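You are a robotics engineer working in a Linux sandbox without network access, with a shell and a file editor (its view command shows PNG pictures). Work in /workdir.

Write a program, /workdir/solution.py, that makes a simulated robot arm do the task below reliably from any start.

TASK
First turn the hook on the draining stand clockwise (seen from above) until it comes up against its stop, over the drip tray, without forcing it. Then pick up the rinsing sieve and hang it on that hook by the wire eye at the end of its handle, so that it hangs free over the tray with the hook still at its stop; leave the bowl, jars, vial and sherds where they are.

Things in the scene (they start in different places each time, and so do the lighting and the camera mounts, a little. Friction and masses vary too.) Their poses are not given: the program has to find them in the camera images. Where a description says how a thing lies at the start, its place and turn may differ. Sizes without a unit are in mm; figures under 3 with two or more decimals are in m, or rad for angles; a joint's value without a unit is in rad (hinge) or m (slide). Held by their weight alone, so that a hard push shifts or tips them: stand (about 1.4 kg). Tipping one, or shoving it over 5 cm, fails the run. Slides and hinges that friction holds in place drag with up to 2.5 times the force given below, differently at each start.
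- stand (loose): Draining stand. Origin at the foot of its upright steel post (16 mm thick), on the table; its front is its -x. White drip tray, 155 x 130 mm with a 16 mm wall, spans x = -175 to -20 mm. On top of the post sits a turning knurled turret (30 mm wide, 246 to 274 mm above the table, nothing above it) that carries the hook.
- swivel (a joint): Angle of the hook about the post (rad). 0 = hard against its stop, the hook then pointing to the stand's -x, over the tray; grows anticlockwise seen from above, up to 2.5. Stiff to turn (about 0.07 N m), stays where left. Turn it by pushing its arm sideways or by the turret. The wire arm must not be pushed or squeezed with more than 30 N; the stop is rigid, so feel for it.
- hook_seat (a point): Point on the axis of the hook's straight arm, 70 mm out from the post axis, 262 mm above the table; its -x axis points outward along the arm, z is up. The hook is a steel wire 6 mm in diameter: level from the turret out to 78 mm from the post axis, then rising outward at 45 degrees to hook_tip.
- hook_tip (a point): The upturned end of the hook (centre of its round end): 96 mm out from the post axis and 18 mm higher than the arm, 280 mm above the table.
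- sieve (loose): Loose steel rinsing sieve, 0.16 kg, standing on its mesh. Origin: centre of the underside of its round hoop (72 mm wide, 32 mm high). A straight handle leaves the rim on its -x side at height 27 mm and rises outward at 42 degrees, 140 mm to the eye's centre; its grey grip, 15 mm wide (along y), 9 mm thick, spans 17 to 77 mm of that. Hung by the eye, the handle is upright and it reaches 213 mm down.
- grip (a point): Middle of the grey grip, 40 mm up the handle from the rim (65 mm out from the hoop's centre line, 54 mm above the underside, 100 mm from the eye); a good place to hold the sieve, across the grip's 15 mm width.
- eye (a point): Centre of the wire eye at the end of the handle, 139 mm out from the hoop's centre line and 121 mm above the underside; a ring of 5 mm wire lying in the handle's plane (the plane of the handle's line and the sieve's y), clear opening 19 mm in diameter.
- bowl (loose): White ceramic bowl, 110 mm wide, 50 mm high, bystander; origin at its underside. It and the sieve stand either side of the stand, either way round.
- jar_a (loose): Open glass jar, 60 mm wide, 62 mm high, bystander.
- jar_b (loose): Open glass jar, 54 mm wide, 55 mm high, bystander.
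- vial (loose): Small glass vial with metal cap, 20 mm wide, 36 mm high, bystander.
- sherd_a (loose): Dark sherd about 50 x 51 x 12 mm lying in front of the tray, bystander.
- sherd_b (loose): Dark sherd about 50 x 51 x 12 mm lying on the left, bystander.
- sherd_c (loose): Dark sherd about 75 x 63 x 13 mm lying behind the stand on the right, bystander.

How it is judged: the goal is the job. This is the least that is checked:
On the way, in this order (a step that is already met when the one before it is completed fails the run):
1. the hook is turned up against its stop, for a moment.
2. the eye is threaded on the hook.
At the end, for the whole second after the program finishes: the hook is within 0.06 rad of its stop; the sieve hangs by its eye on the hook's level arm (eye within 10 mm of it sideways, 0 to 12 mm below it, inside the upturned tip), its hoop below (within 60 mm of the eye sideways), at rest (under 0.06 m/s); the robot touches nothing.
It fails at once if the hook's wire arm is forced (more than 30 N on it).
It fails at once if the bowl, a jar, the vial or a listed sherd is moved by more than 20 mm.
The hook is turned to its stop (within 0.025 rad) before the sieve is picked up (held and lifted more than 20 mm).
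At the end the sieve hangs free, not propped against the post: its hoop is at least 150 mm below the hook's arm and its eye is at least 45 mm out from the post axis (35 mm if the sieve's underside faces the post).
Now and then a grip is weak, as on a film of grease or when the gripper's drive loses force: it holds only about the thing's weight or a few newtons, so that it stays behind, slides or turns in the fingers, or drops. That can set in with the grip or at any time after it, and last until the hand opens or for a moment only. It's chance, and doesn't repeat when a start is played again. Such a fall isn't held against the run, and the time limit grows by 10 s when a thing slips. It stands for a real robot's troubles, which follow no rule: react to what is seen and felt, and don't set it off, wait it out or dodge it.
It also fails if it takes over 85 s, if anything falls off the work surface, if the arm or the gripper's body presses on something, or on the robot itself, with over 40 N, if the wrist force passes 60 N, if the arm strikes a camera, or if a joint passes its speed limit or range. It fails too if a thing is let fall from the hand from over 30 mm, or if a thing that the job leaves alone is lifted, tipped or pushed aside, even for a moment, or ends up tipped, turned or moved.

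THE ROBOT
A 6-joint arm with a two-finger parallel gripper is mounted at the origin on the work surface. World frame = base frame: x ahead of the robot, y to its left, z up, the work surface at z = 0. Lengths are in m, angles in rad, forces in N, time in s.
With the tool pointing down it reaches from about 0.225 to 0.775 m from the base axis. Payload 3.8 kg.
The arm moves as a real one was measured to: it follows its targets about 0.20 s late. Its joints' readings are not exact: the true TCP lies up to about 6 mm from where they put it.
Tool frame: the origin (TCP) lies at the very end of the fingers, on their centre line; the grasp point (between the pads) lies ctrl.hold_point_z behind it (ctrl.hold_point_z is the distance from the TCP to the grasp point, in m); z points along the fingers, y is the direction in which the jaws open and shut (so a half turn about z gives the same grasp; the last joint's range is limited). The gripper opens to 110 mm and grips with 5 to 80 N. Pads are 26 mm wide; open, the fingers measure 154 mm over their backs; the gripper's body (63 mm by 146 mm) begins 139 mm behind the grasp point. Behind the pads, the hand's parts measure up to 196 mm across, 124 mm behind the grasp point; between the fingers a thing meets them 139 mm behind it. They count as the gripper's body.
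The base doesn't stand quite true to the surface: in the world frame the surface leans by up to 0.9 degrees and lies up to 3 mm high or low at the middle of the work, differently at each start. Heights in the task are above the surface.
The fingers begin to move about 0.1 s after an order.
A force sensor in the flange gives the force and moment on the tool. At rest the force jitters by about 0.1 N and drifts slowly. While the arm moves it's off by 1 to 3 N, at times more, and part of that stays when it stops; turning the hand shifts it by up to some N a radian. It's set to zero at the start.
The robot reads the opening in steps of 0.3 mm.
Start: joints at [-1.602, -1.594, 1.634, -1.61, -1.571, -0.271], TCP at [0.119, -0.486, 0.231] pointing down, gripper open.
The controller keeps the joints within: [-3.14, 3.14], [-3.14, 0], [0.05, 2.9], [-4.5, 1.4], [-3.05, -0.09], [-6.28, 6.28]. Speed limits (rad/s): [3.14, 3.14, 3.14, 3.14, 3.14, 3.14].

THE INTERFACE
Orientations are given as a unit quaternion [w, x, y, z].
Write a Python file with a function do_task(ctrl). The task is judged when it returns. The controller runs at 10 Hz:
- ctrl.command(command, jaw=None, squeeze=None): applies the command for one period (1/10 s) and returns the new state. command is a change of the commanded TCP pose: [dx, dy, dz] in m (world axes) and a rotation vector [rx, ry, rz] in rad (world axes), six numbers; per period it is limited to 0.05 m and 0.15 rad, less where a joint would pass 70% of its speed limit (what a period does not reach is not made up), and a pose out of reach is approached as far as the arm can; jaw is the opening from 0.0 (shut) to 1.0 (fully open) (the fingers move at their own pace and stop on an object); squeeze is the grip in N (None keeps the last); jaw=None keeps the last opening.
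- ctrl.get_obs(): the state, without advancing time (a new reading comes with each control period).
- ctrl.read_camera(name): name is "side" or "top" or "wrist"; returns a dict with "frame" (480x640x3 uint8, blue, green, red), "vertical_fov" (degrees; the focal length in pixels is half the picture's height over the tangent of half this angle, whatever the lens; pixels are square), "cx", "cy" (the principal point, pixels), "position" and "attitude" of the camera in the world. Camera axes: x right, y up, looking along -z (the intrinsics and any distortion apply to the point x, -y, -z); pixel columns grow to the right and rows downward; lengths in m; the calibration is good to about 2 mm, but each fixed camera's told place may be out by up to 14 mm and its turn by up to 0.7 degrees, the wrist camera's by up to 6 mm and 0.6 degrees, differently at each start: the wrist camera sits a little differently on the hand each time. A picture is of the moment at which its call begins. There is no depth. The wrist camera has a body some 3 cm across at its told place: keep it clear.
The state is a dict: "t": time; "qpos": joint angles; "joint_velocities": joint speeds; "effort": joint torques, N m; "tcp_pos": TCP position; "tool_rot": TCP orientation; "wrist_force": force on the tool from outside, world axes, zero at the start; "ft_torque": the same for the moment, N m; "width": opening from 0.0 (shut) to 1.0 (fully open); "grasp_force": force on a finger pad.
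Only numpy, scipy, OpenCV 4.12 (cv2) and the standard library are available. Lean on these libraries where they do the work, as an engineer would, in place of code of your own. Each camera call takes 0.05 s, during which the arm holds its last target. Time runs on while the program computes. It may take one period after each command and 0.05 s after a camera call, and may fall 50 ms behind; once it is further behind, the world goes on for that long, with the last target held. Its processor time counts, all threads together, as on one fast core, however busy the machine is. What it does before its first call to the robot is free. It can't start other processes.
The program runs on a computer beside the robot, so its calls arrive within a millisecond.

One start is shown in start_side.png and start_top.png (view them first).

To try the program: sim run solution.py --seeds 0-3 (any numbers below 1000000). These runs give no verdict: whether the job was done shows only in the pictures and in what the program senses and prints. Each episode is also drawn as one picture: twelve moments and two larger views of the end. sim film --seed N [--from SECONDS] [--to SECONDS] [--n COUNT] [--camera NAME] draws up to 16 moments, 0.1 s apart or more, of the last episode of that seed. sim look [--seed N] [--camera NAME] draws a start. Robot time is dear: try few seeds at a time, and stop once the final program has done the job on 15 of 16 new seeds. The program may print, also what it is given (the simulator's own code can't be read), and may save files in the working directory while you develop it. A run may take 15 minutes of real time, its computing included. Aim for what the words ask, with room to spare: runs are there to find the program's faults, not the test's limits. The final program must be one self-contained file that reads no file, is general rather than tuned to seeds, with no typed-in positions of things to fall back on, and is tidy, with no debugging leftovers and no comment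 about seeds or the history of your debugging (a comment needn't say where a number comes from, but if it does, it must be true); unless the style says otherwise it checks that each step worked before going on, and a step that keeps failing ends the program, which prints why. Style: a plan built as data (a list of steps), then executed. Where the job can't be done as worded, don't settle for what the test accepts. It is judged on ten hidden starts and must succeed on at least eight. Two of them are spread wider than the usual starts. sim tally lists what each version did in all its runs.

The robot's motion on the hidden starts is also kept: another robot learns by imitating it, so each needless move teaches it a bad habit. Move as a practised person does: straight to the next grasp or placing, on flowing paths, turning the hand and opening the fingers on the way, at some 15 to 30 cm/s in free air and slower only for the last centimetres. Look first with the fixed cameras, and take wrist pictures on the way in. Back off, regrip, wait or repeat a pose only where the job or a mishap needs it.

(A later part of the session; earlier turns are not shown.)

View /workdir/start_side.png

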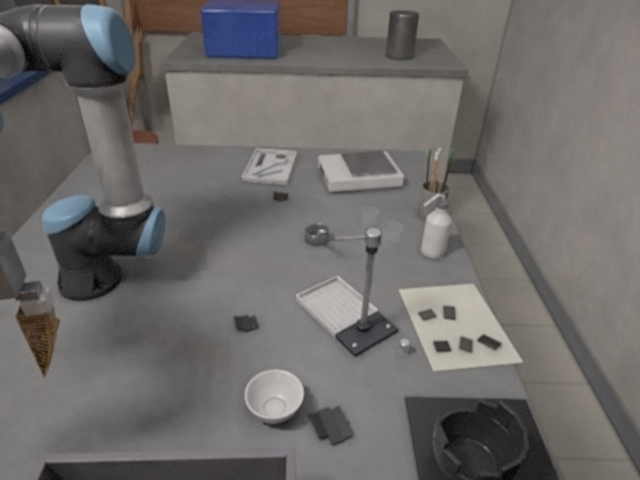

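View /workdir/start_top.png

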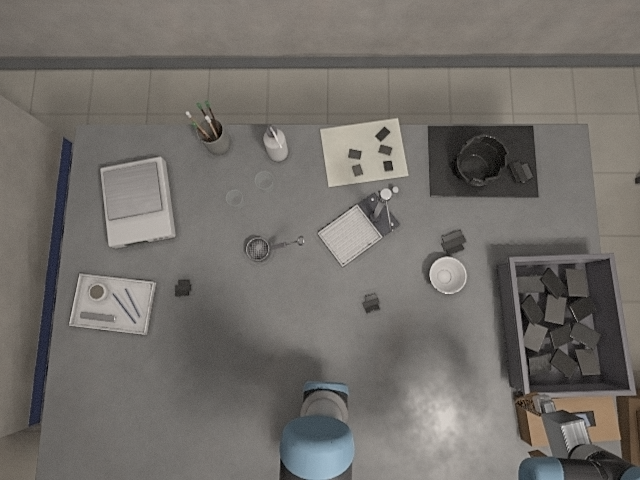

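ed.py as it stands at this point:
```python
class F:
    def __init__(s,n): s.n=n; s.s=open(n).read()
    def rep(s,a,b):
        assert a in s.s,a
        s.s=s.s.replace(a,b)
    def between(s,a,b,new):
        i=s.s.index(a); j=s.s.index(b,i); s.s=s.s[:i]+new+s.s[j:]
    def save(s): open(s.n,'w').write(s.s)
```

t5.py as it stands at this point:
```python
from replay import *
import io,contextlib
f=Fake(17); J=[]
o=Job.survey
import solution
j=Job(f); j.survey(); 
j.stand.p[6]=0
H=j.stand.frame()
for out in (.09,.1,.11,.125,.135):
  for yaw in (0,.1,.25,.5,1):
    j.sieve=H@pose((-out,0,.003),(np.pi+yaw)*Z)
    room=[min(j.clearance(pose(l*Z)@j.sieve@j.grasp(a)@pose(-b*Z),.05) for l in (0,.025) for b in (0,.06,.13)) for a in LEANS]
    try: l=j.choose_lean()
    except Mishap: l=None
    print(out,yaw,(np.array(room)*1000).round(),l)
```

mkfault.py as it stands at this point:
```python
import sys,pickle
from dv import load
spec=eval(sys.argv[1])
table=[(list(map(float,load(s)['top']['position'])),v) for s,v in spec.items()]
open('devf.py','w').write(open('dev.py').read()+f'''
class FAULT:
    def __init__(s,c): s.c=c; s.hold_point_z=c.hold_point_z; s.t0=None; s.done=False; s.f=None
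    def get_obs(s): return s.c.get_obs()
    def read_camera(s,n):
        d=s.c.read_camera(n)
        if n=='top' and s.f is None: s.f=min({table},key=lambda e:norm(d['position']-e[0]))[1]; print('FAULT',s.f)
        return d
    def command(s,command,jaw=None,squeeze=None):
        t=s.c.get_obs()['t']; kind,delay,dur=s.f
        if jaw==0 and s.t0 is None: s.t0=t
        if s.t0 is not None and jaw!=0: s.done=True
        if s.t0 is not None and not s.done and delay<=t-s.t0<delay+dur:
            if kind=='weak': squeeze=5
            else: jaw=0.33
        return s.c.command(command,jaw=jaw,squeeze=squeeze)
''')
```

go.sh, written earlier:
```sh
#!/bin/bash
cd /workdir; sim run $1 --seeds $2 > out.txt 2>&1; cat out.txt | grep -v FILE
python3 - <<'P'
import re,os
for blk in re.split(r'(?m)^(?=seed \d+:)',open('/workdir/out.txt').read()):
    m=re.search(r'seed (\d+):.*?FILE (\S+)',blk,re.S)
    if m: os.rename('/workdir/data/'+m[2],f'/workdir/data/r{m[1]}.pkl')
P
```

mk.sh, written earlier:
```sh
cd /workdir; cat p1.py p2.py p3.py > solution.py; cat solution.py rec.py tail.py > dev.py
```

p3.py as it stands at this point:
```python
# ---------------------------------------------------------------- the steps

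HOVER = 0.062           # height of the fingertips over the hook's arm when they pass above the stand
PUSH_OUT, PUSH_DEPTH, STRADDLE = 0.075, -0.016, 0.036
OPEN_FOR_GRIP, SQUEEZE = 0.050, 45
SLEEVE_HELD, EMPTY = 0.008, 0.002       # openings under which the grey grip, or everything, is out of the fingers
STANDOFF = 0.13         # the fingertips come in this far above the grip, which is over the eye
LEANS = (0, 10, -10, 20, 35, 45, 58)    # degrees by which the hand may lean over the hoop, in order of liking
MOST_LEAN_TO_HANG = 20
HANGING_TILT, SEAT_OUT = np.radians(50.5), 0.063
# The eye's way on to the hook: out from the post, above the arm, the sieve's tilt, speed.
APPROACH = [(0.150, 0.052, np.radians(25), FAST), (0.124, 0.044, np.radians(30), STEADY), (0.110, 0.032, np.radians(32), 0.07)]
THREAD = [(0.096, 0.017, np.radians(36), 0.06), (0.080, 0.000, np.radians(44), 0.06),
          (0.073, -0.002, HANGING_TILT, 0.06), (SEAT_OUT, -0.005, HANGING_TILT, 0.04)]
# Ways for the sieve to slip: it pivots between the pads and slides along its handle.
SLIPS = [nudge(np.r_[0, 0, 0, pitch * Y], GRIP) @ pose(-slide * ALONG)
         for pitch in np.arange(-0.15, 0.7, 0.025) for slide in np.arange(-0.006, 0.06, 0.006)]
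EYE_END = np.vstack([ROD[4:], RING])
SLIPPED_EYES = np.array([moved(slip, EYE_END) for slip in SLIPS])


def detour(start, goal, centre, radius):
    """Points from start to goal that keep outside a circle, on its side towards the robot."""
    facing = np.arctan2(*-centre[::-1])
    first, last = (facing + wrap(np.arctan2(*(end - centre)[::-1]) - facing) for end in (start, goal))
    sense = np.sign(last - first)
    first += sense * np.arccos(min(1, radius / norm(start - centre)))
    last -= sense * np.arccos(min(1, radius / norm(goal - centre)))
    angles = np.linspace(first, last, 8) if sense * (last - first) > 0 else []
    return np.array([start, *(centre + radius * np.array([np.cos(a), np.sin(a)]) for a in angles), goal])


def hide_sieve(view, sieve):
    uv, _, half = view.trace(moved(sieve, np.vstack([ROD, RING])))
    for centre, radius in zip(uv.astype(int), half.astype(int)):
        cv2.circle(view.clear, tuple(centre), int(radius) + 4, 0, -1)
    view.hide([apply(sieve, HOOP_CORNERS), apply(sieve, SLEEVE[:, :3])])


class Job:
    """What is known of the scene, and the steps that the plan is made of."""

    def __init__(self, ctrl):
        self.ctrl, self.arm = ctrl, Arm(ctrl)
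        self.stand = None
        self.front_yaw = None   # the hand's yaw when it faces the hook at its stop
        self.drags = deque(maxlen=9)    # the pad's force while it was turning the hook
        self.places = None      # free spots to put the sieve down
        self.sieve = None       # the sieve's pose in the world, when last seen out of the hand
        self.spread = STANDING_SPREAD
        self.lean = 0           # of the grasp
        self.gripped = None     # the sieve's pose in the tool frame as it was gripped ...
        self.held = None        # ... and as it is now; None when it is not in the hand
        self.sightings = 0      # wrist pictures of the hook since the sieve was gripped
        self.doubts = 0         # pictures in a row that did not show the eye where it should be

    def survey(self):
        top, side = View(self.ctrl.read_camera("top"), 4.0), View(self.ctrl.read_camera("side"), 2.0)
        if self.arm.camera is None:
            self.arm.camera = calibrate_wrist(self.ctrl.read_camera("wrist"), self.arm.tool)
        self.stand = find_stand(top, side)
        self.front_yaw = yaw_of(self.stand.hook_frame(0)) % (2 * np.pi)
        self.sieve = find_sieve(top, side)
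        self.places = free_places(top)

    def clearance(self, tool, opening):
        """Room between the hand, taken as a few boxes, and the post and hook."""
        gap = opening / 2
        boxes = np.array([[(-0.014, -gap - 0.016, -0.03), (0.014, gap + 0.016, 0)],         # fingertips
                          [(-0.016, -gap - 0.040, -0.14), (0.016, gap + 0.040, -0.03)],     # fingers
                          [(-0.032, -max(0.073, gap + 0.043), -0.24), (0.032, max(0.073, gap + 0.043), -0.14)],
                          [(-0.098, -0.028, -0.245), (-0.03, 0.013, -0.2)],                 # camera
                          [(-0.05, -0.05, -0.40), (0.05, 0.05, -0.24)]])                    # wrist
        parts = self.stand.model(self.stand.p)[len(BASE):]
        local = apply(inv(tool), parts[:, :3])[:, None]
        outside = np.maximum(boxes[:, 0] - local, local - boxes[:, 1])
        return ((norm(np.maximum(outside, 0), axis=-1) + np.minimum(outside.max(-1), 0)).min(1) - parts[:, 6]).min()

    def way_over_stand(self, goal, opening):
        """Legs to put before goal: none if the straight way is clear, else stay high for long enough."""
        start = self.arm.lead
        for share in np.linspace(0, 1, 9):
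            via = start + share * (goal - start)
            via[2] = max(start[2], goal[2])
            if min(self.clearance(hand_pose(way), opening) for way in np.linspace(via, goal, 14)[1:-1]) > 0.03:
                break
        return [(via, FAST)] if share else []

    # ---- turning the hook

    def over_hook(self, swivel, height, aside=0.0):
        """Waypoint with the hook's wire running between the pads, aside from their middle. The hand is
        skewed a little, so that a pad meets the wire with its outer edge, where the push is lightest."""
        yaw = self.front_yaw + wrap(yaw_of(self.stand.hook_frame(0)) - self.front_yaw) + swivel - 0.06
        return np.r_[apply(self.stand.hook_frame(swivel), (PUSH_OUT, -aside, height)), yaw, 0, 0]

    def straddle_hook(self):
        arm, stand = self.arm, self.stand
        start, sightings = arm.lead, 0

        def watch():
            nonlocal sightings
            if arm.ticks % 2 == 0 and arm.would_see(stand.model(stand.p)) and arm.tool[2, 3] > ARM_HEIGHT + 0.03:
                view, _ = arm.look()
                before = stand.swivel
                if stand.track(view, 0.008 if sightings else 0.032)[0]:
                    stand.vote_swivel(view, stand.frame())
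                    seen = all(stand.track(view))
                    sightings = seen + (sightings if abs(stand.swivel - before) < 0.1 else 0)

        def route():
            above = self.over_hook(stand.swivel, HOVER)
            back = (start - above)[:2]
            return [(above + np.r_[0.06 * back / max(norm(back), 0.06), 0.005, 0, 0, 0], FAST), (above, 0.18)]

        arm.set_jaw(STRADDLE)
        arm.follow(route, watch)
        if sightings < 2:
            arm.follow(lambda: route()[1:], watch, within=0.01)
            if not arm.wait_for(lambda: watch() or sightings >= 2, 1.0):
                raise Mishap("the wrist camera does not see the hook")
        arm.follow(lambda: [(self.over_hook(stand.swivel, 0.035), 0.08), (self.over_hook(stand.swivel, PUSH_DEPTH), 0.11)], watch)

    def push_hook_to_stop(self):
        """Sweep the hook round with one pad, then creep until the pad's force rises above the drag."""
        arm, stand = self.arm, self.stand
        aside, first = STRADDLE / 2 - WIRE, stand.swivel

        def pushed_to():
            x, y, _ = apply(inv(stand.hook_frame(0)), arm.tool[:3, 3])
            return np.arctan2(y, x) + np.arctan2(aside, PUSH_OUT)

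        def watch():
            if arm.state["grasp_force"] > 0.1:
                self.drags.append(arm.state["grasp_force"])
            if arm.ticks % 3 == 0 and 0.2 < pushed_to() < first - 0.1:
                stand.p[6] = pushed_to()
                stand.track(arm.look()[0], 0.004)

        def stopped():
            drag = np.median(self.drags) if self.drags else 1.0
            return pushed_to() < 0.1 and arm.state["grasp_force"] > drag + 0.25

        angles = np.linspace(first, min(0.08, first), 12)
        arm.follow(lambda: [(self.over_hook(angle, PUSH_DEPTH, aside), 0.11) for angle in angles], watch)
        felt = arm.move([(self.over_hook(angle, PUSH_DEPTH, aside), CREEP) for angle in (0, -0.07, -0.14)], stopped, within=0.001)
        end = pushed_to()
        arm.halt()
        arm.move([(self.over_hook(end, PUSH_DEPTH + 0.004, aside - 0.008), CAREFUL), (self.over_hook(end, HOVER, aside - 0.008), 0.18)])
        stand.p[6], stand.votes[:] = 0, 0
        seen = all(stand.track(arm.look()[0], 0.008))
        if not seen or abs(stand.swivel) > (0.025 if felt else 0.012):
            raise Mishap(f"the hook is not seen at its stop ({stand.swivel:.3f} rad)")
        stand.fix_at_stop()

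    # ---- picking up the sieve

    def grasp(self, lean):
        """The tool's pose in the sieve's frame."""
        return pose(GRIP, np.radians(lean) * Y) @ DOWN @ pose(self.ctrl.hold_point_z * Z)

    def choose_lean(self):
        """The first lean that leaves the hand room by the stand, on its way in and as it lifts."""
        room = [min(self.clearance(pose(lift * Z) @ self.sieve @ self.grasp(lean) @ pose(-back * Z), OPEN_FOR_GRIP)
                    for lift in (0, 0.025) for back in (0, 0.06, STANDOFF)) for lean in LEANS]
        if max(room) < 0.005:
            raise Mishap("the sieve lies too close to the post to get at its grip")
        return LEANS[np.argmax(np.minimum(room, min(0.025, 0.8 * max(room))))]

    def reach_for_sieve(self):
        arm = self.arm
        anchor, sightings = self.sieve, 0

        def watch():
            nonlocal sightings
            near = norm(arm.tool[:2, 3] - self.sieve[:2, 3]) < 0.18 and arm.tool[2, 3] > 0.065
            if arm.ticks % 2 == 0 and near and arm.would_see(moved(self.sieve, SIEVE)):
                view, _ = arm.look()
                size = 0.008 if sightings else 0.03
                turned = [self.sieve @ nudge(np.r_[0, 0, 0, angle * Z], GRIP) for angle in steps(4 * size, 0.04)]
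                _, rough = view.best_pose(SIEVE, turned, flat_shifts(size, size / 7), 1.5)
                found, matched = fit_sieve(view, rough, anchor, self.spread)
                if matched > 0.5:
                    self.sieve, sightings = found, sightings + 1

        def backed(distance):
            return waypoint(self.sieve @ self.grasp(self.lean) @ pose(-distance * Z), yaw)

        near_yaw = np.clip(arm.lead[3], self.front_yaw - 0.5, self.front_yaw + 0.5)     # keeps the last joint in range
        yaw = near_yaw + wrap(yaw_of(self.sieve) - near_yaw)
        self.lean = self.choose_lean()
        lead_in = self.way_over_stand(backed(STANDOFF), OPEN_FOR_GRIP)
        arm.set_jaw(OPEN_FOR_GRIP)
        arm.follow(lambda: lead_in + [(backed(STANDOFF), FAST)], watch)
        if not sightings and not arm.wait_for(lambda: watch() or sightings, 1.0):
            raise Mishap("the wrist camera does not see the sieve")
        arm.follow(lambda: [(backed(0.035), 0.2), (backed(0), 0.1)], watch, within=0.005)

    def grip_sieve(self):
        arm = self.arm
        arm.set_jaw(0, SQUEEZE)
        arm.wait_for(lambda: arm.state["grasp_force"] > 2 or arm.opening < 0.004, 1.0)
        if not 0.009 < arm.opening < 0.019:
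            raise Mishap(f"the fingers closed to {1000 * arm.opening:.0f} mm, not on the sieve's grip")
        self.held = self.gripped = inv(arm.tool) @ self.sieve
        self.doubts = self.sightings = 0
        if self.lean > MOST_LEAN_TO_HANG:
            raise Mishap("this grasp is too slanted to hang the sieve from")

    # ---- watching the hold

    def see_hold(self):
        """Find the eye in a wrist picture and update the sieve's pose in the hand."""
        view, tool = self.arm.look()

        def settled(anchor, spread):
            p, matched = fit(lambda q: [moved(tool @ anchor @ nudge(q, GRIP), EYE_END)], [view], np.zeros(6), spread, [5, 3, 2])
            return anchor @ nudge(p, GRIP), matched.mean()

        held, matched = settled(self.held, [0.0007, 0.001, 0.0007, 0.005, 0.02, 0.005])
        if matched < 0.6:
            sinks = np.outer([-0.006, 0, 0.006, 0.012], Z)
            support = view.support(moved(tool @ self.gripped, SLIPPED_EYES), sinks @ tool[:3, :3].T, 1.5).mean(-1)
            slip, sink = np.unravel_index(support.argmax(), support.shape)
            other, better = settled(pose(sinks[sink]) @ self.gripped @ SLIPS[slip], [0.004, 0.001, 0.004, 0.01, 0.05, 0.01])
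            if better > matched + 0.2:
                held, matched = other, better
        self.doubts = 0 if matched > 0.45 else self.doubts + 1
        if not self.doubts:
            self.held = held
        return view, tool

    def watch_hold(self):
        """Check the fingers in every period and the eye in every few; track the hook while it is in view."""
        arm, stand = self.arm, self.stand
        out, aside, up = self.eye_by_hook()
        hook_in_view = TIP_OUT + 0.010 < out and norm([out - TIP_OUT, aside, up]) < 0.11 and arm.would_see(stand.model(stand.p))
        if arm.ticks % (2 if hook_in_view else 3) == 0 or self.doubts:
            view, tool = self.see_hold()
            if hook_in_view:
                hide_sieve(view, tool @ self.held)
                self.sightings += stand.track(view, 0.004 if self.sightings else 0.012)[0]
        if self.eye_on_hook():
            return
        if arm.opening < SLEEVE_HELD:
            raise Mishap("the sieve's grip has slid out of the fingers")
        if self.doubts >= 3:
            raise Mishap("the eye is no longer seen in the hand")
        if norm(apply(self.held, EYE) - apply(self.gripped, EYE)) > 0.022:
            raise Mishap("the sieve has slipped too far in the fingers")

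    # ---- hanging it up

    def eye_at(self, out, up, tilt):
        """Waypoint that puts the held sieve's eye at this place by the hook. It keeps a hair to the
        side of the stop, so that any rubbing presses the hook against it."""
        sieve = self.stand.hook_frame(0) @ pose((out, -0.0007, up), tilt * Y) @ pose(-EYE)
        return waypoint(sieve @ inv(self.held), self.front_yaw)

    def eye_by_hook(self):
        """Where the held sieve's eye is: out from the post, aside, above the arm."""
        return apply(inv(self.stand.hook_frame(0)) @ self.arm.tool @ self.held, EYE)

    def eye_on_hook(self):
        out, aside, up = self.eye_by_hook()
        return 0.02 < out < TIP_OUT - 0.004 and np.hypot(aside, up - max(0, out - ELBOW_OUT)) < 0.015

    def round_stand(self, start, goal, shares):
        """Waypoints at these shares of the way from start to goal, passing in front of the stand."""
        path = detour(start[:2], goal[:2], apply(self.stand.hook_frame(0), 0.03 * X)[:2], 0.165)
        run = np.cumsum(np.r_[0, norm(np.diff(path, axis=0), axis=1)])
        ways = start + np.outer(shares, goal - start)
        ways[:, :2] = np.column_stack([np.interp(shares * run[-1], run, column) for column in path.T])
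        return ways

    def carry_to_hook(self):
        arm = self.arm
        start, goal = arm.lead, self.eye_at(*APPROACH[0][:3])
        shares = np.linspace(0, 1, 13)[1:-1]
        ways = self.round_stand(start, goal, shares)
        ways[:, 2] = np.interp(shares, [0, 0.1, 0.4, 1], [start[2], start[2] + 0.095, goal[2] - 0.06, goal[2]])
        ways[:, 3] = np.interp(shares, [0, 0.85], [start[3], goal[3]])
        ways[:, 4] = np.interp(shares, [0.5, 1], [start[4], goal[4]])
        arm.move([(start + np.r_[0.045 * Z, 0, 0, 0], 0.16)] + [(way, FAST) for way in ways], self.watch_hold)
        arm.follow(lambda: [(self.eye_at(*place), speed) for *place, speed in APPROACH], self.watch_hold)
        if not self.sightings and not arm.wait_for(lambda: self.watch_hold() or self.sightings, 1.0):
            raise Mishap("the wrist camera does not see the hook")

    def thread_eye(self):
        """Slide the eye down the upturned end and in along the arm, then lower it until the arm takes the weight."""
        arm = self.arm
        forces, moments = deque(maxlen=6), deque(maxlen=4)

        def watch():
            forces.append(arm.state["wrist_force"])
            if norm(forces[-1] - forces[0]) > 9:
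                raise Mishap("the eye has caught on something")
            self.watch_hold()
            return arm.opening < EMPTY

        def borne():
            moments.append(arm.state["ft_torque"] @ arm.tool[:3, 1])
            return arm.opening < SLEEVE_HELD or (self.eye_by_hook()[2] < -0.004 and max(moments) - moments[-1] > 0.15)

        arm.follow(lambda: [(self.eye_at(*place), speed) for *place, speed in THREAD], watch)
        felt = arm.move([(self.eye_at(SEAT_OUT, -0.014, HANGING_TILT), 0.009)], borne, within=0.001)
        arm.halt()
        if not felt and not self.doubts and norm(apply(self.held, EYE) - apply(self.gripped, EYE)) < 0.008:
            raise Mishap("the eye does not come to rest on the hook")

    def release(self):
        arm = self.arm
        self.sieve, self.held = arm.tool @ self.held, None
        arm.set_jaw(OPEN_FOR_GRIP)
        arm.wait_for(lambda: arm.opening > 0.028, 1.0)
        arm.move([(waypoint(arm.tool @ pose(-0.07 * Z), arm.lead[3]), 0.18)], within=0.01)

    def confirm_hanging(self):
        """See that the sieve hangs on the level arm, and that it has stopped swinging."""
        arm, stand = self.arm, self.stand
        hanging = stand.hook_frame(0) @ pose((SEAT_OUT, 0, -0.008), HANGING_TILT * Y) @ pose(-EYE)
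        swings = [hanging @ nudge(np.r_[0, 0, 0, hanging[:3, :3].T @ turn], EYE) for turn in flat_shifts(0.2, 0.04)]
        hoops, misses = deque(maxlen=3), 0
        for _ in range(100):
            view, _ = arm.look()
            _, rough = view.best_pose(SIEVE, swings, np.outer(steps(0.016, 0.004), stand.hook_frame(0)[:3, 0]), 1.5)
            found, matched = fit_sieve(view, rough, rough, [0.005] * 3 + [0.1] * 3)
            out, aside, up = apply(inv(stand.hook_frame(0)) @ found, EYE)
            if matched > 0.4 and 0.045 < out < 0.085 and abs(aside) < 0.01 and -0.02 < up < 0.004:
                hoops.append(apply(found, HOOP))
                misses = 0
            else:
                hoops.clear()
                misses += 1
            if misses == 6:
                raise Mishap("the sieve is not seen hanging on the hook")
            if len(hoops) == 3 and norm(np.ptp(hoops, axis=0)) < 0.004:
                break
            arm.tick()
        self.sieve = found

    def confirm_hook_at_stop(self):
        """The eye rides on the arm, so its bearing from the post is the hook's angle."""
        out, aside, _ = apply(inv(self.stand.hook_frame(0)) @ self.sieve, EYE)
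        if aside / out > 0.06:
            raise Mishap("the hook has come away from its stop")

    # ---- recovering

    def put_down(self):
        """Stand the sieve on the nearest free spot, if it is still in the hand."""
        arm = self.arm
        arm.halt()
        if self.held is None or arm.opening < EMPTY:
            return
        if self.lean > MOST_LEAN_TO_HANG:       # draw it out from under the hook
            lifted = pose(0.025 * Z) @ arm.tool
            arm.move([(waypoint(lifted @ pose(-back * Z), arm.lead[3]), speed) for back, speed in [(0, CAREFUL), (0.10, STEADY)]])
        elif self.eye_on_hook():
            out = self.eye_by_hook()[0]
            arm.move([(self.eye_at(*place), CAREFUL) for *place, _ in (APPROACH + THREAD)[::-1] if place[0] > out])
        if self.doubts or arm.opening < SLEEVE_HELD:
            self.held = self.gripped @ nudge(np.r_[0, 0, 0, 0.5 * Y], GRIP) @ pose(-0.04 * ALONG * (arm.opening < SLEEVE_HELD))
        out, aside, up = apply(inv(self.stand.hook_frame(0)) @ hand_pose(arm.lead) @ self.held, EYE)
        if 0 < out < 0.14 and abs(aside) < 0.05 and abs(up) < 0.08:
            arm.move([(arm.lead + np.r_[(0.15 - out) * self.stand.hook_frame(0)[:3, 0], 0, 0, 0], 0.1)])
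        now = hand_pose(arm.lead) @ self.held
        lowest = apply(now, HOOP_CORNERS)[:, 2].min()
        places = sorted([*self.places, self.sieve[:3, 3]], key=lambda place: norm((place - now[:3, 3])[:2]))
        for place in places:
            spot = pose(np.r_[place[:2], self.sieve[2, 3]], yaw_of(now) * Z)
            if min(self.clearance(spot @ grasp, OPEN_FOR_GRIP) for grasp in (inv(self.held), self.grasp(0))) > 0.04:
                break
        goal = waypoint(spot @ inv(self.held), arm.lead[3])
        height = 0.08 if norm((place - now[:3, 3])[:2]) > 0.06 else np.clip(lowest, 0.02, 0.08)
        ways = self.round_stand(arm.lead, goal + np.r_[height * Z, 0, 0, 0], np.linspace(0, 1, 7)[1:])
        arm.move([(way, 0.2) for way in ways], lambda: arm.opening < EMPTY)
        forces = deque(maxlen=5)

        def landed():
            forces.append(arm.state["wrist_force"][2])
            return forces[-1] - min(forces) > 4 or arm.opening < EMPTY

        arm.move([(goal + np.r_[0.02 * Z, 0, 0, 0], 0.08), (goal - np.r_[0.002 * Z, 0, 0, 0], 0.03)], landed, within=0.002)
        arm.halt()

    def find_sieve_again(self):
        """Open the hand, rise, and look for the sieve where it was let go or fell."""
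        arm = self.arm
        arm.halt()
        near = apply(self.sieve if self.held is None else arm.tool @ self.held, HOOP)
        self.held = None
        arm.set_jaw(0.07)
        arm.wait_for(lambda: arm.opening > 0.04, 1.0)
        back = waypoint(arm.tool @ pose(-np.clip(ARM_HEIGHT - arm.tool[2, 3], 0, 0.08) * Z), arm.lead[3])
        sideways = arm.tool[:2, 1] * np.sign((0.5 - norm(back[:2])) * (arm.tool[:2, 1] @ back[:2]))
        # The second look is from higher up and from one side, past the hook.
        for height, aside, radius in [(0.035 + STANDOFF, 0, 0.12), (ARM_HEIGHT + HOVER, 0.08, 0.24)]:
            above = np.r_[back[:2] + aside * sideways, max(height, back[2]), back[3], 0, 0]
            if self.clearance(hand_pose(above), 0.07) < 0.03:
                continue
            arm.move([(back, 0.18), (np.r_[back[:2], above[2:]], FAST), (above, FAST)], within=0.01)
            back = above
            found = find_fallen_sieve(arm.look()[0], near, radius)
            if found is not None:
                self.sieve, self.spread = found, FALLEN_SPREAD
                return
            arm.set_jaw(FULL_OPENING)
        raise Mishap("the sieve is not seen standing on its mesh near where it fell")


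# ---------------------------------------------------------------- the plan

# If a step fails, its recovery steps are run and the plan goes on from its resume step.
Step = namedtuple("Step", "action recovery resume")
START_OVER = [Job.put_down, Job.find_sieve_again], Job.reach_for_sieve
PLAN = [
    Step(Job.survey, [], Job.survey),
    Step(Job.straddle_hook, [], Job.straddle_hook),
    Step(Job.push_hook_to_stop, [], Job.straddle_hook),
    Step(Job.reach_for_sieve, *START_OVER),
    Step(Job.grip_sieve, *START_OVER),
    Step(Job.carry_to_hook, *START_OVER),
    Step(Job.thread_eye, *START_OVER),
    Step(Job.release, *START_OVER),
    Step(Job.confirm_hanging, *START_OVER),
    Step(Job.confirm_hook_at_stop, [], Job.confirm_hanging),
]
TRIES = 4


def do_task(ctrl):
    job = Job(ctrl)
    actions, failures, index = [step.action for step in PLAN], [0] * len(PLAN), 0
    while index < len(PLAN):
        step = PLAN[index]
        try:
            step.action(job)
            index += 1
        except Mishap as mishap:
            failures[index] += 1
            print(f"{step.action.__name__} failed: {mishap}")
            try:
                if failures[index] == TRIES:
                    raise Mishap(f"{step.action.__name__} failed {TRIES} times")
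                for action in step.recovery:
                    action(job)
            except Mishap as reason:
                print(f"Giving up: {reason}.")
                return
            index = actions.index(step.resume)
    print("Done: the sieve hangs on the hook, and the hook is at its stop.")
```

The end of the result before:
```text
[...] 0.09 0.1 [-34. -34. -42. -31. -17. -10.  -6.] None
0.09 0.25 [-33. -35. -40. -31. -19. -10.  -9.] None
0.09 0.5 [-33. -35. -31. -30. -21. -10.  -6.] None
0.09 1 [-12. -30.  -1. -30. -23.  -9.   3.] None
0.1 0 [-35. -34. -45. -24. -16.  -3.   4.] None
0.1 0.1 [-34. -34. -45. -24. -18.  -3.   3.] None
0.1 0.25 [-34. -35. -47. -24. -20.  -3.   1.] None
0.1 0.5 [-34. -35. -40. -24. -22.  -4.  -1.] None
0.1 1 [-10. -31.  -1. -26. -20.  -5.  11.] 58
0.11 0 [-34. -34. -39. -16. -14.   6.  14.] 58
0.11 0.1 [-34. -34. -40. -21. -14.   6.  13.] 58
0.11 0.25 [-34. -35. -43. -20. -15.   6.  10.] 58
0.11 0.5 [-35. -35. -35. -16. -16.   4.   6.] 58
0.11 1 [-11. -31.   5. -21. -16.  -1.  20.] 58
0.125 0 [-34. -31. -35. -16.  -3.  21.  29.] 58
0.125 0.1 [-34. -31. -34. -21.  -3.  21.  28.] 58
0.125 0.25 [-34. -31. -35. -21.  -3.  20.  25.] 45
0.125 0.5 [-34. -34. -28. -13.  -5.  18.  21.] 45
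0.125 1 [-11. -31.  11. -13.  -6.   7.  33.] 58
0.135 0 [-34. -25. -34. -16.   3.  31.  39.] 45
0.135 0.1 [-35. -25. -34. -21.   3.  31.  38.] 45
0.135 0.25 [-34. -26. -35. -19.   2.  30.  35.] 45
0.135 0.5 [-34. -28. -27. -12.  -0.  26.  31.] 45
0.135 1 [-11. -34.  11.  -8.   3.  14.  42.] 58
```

```bash
cd /workdir && python3 - <<'P'
from ed import F
f=F('p3.py')
f.rep('''        """The tool's pose in the sieve's frame."""
        return pose(GRIP, np.radians(lean) * Y) @ DOWN @ pose(self.ctrl.hold_point_z * Z)
''','''        """The tool's pose in the sieve's frame. A grasp that only draws it clear keeps further from the post."""
        shy = 0.009 if lean > MOST_LEAN_TO_HANG else 0
        return pose(GRIP - shy * ALONG, np.radians(lean) * Y) @ DOWN @ pose((self.ctrl.hold_point_z - shy) * Z)
''')
f.save()
P
sh mk.sh; python3 t5.py | head -12;  python3 mkfault.py "{17:('drop',3.4,0.3),19:('drop',3.7,0.3)}"; ./go.sh devf.py 17;  ./go.sh devf.py 19
```

```text
0.09 0 [-35. -34. -42. -31. -16.  -1.   8.] 58
0.09 0.1 [-34. -34. -42. -31. -17.  -1.   8.] 58
0.09 0.25 [-33. -35. -40. -31. -18.  -0.   5.] 58
0.09 0.5 [-33. -35. -31. -30. -19.  -2.  -2.] None
0.09 1 [-12. -30.  -1. -30. -21.   2.   3.] None
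0.1 0 [-35. -34. -45. -24. -14.   9.  18.] 58
0.1 0.1 [-34. -34. -45. -24. -14.   9.  18.] 58
0.1 0.25 [-34. -35. -47. -24. -14.   9.  15.] 58
0.1 0.5 [-34. -35. -40. -24. -14.   7.   8.] 45
0.1 1 [-10. -31.  -1. -26. -17.   7.  12.] 58
0.11 0 [-34. -34. -39. -16.  -5.  19.  28.] 58
0.11 0.1 [-34. -34. -40. -21.  -6.  19.  28.] 58
seed 17: ran (24.96 s, 0.96 s of it while the program computed)
  peaks (forces smoothed over 0.04 s; joint_speed as a share of its limit): {'wrist_N': 3.56, 'joint_speed': 0.44}
  printed:
    FAULT ('drop', 3.4, 0.3)
     0.0-4.09 straddle_hook [  20.5    5.5    3.3    6.     7.1   18.9 1160. ]
     4.09-6.69 push_hook_to_stop [0. 0. 0. 0. 0. 0. 0.]
     6.69-9.69 reach_for_sieve [447.7 304.7   4.3] [-0. -0.  1.]
     9.69-9.99 grip_sieve  eye in hand [-74.3  -0.  -85.5] w12.3
     9.99-12.29 carry_to_hook [-0.3  1.7 -0.1 -5.2  3.2 -3.5 -0. ] eye in hand [-67.7   0.1 -95.2] w10.8
     12.29-13.89 thread_eye [80.3 -0.6 -3.3] eye in hand [-63.7  -0.3 -83.2] w0.6
     14.99-22.94 confirm_hanging [  67.7    0.8   -7.1   69.7    0.9 -181.3]
    Done: the sieve hangs on the hook, and the hook is at its stop.
     grip forces [0, 2, 37, 38, 45]
seed 17 drawn, picture: /workdir/pics/film_57_17.png
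1 run
seed 19: ran (44.84 s, 2.44 s of it while the program computed)
  peaks (forces smoothed over 0.04 s; joint_speed as a share of its limit): {'wrist_N': 6.67, 'joint_speed': 0.44}
  printed:
    FAULT ('drop', 3.7, 0.3)
     0.0-4.03 straddle_hook [  14.9  -17.     3.6   11.6   -5.5    4.4 1261.1]
     4.03-6.73 push_hook_to_stop [0. 0. 0. 0. 0. 0. 0.]
     6.73-10.03 reach_for_sieve [411.3 152.3  -2.1] [-0.01 -0.01  1.  ]
     10.03-10.33 grip_sieve  eye in hand [-74.2   0.  -85.5] w12.3
     10.33-13.28 carry_to_hook [-1.   2.  -0.5 -5.5 -2.2 -2.6 -0. ] eye in hand [-74.2   0.6 -88.5] w12.3
     13.28-14.38 thread_eye [92.1 -0.7 13.2] eye in hand [-74.3   0.5 -89.1] w0.6
    thread_eye failed: the sieve's grip has slid out of the fingers
     14.38-14.38 put_down 
     14.38-17.19 find_sieve_again [580.5  89.7   2.9] [-0.06  0.23  0.97]
     17.19-19.9 reach_for_sieve [580.6  83.6   9.6] [-0.06  0.27  0.96]
     19.9-20.2 grip_sieve  eye in hand [-108.9   -0.2  -23.4] w12.0
    grip_sieve failed: this grasp is too slanted to hang the sieve from
     20.2-21.7 put_down 
     21.7-24.63 find_sieve_again [582.7  88.9   1.7] [-0.08  0.2   0.98]
     24.63-27.47 reach_for_sieve [580.5  85.6  11.2] [-0.08  0.21  0.97]
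     27.47-27.77 grip_sieve  eye in hand [-108.    -0.4  -25.2] w9.0
    grip_sieve failed: this grasp is too slanted to hang the sieve from
     27.77-32.67 put_down 
     32.67-34.27 find_sieve_again [421.7 335.    2.1] [-0.01 -0.03  1.  ]
     34.27-36.39 reach_for_sieve [420.9 333.9   1. ] [-0.02 -0.01  1.  ]
     36.39-36.69 grip_sieve  eye in hand [-74.2  -0.1 -85.4] w10.5
     36.69-38.79 carry_to_hook [-0.9  2.7 -0.8 -5.5 -0.5  6.1 -0. ] eye in hand [-73.4   0.4 -87.9] w10.8
     38.79-41.59 thread_eye [62.9 -0.7 -8.3] eye in hand [-74.    0.4 -88.3] w10.5
     42.59-42.89 confirm_hanging [  63.    -0.8   -7.6   69.6    1.3 -181.7]
    Done: the sieve hangs on the hook, and the hook is at its stop.
     grip forces [0, 6, 7, 45]
seed 19 drawn, picture: /workdir/pics/film_58_19.png
1 run
```

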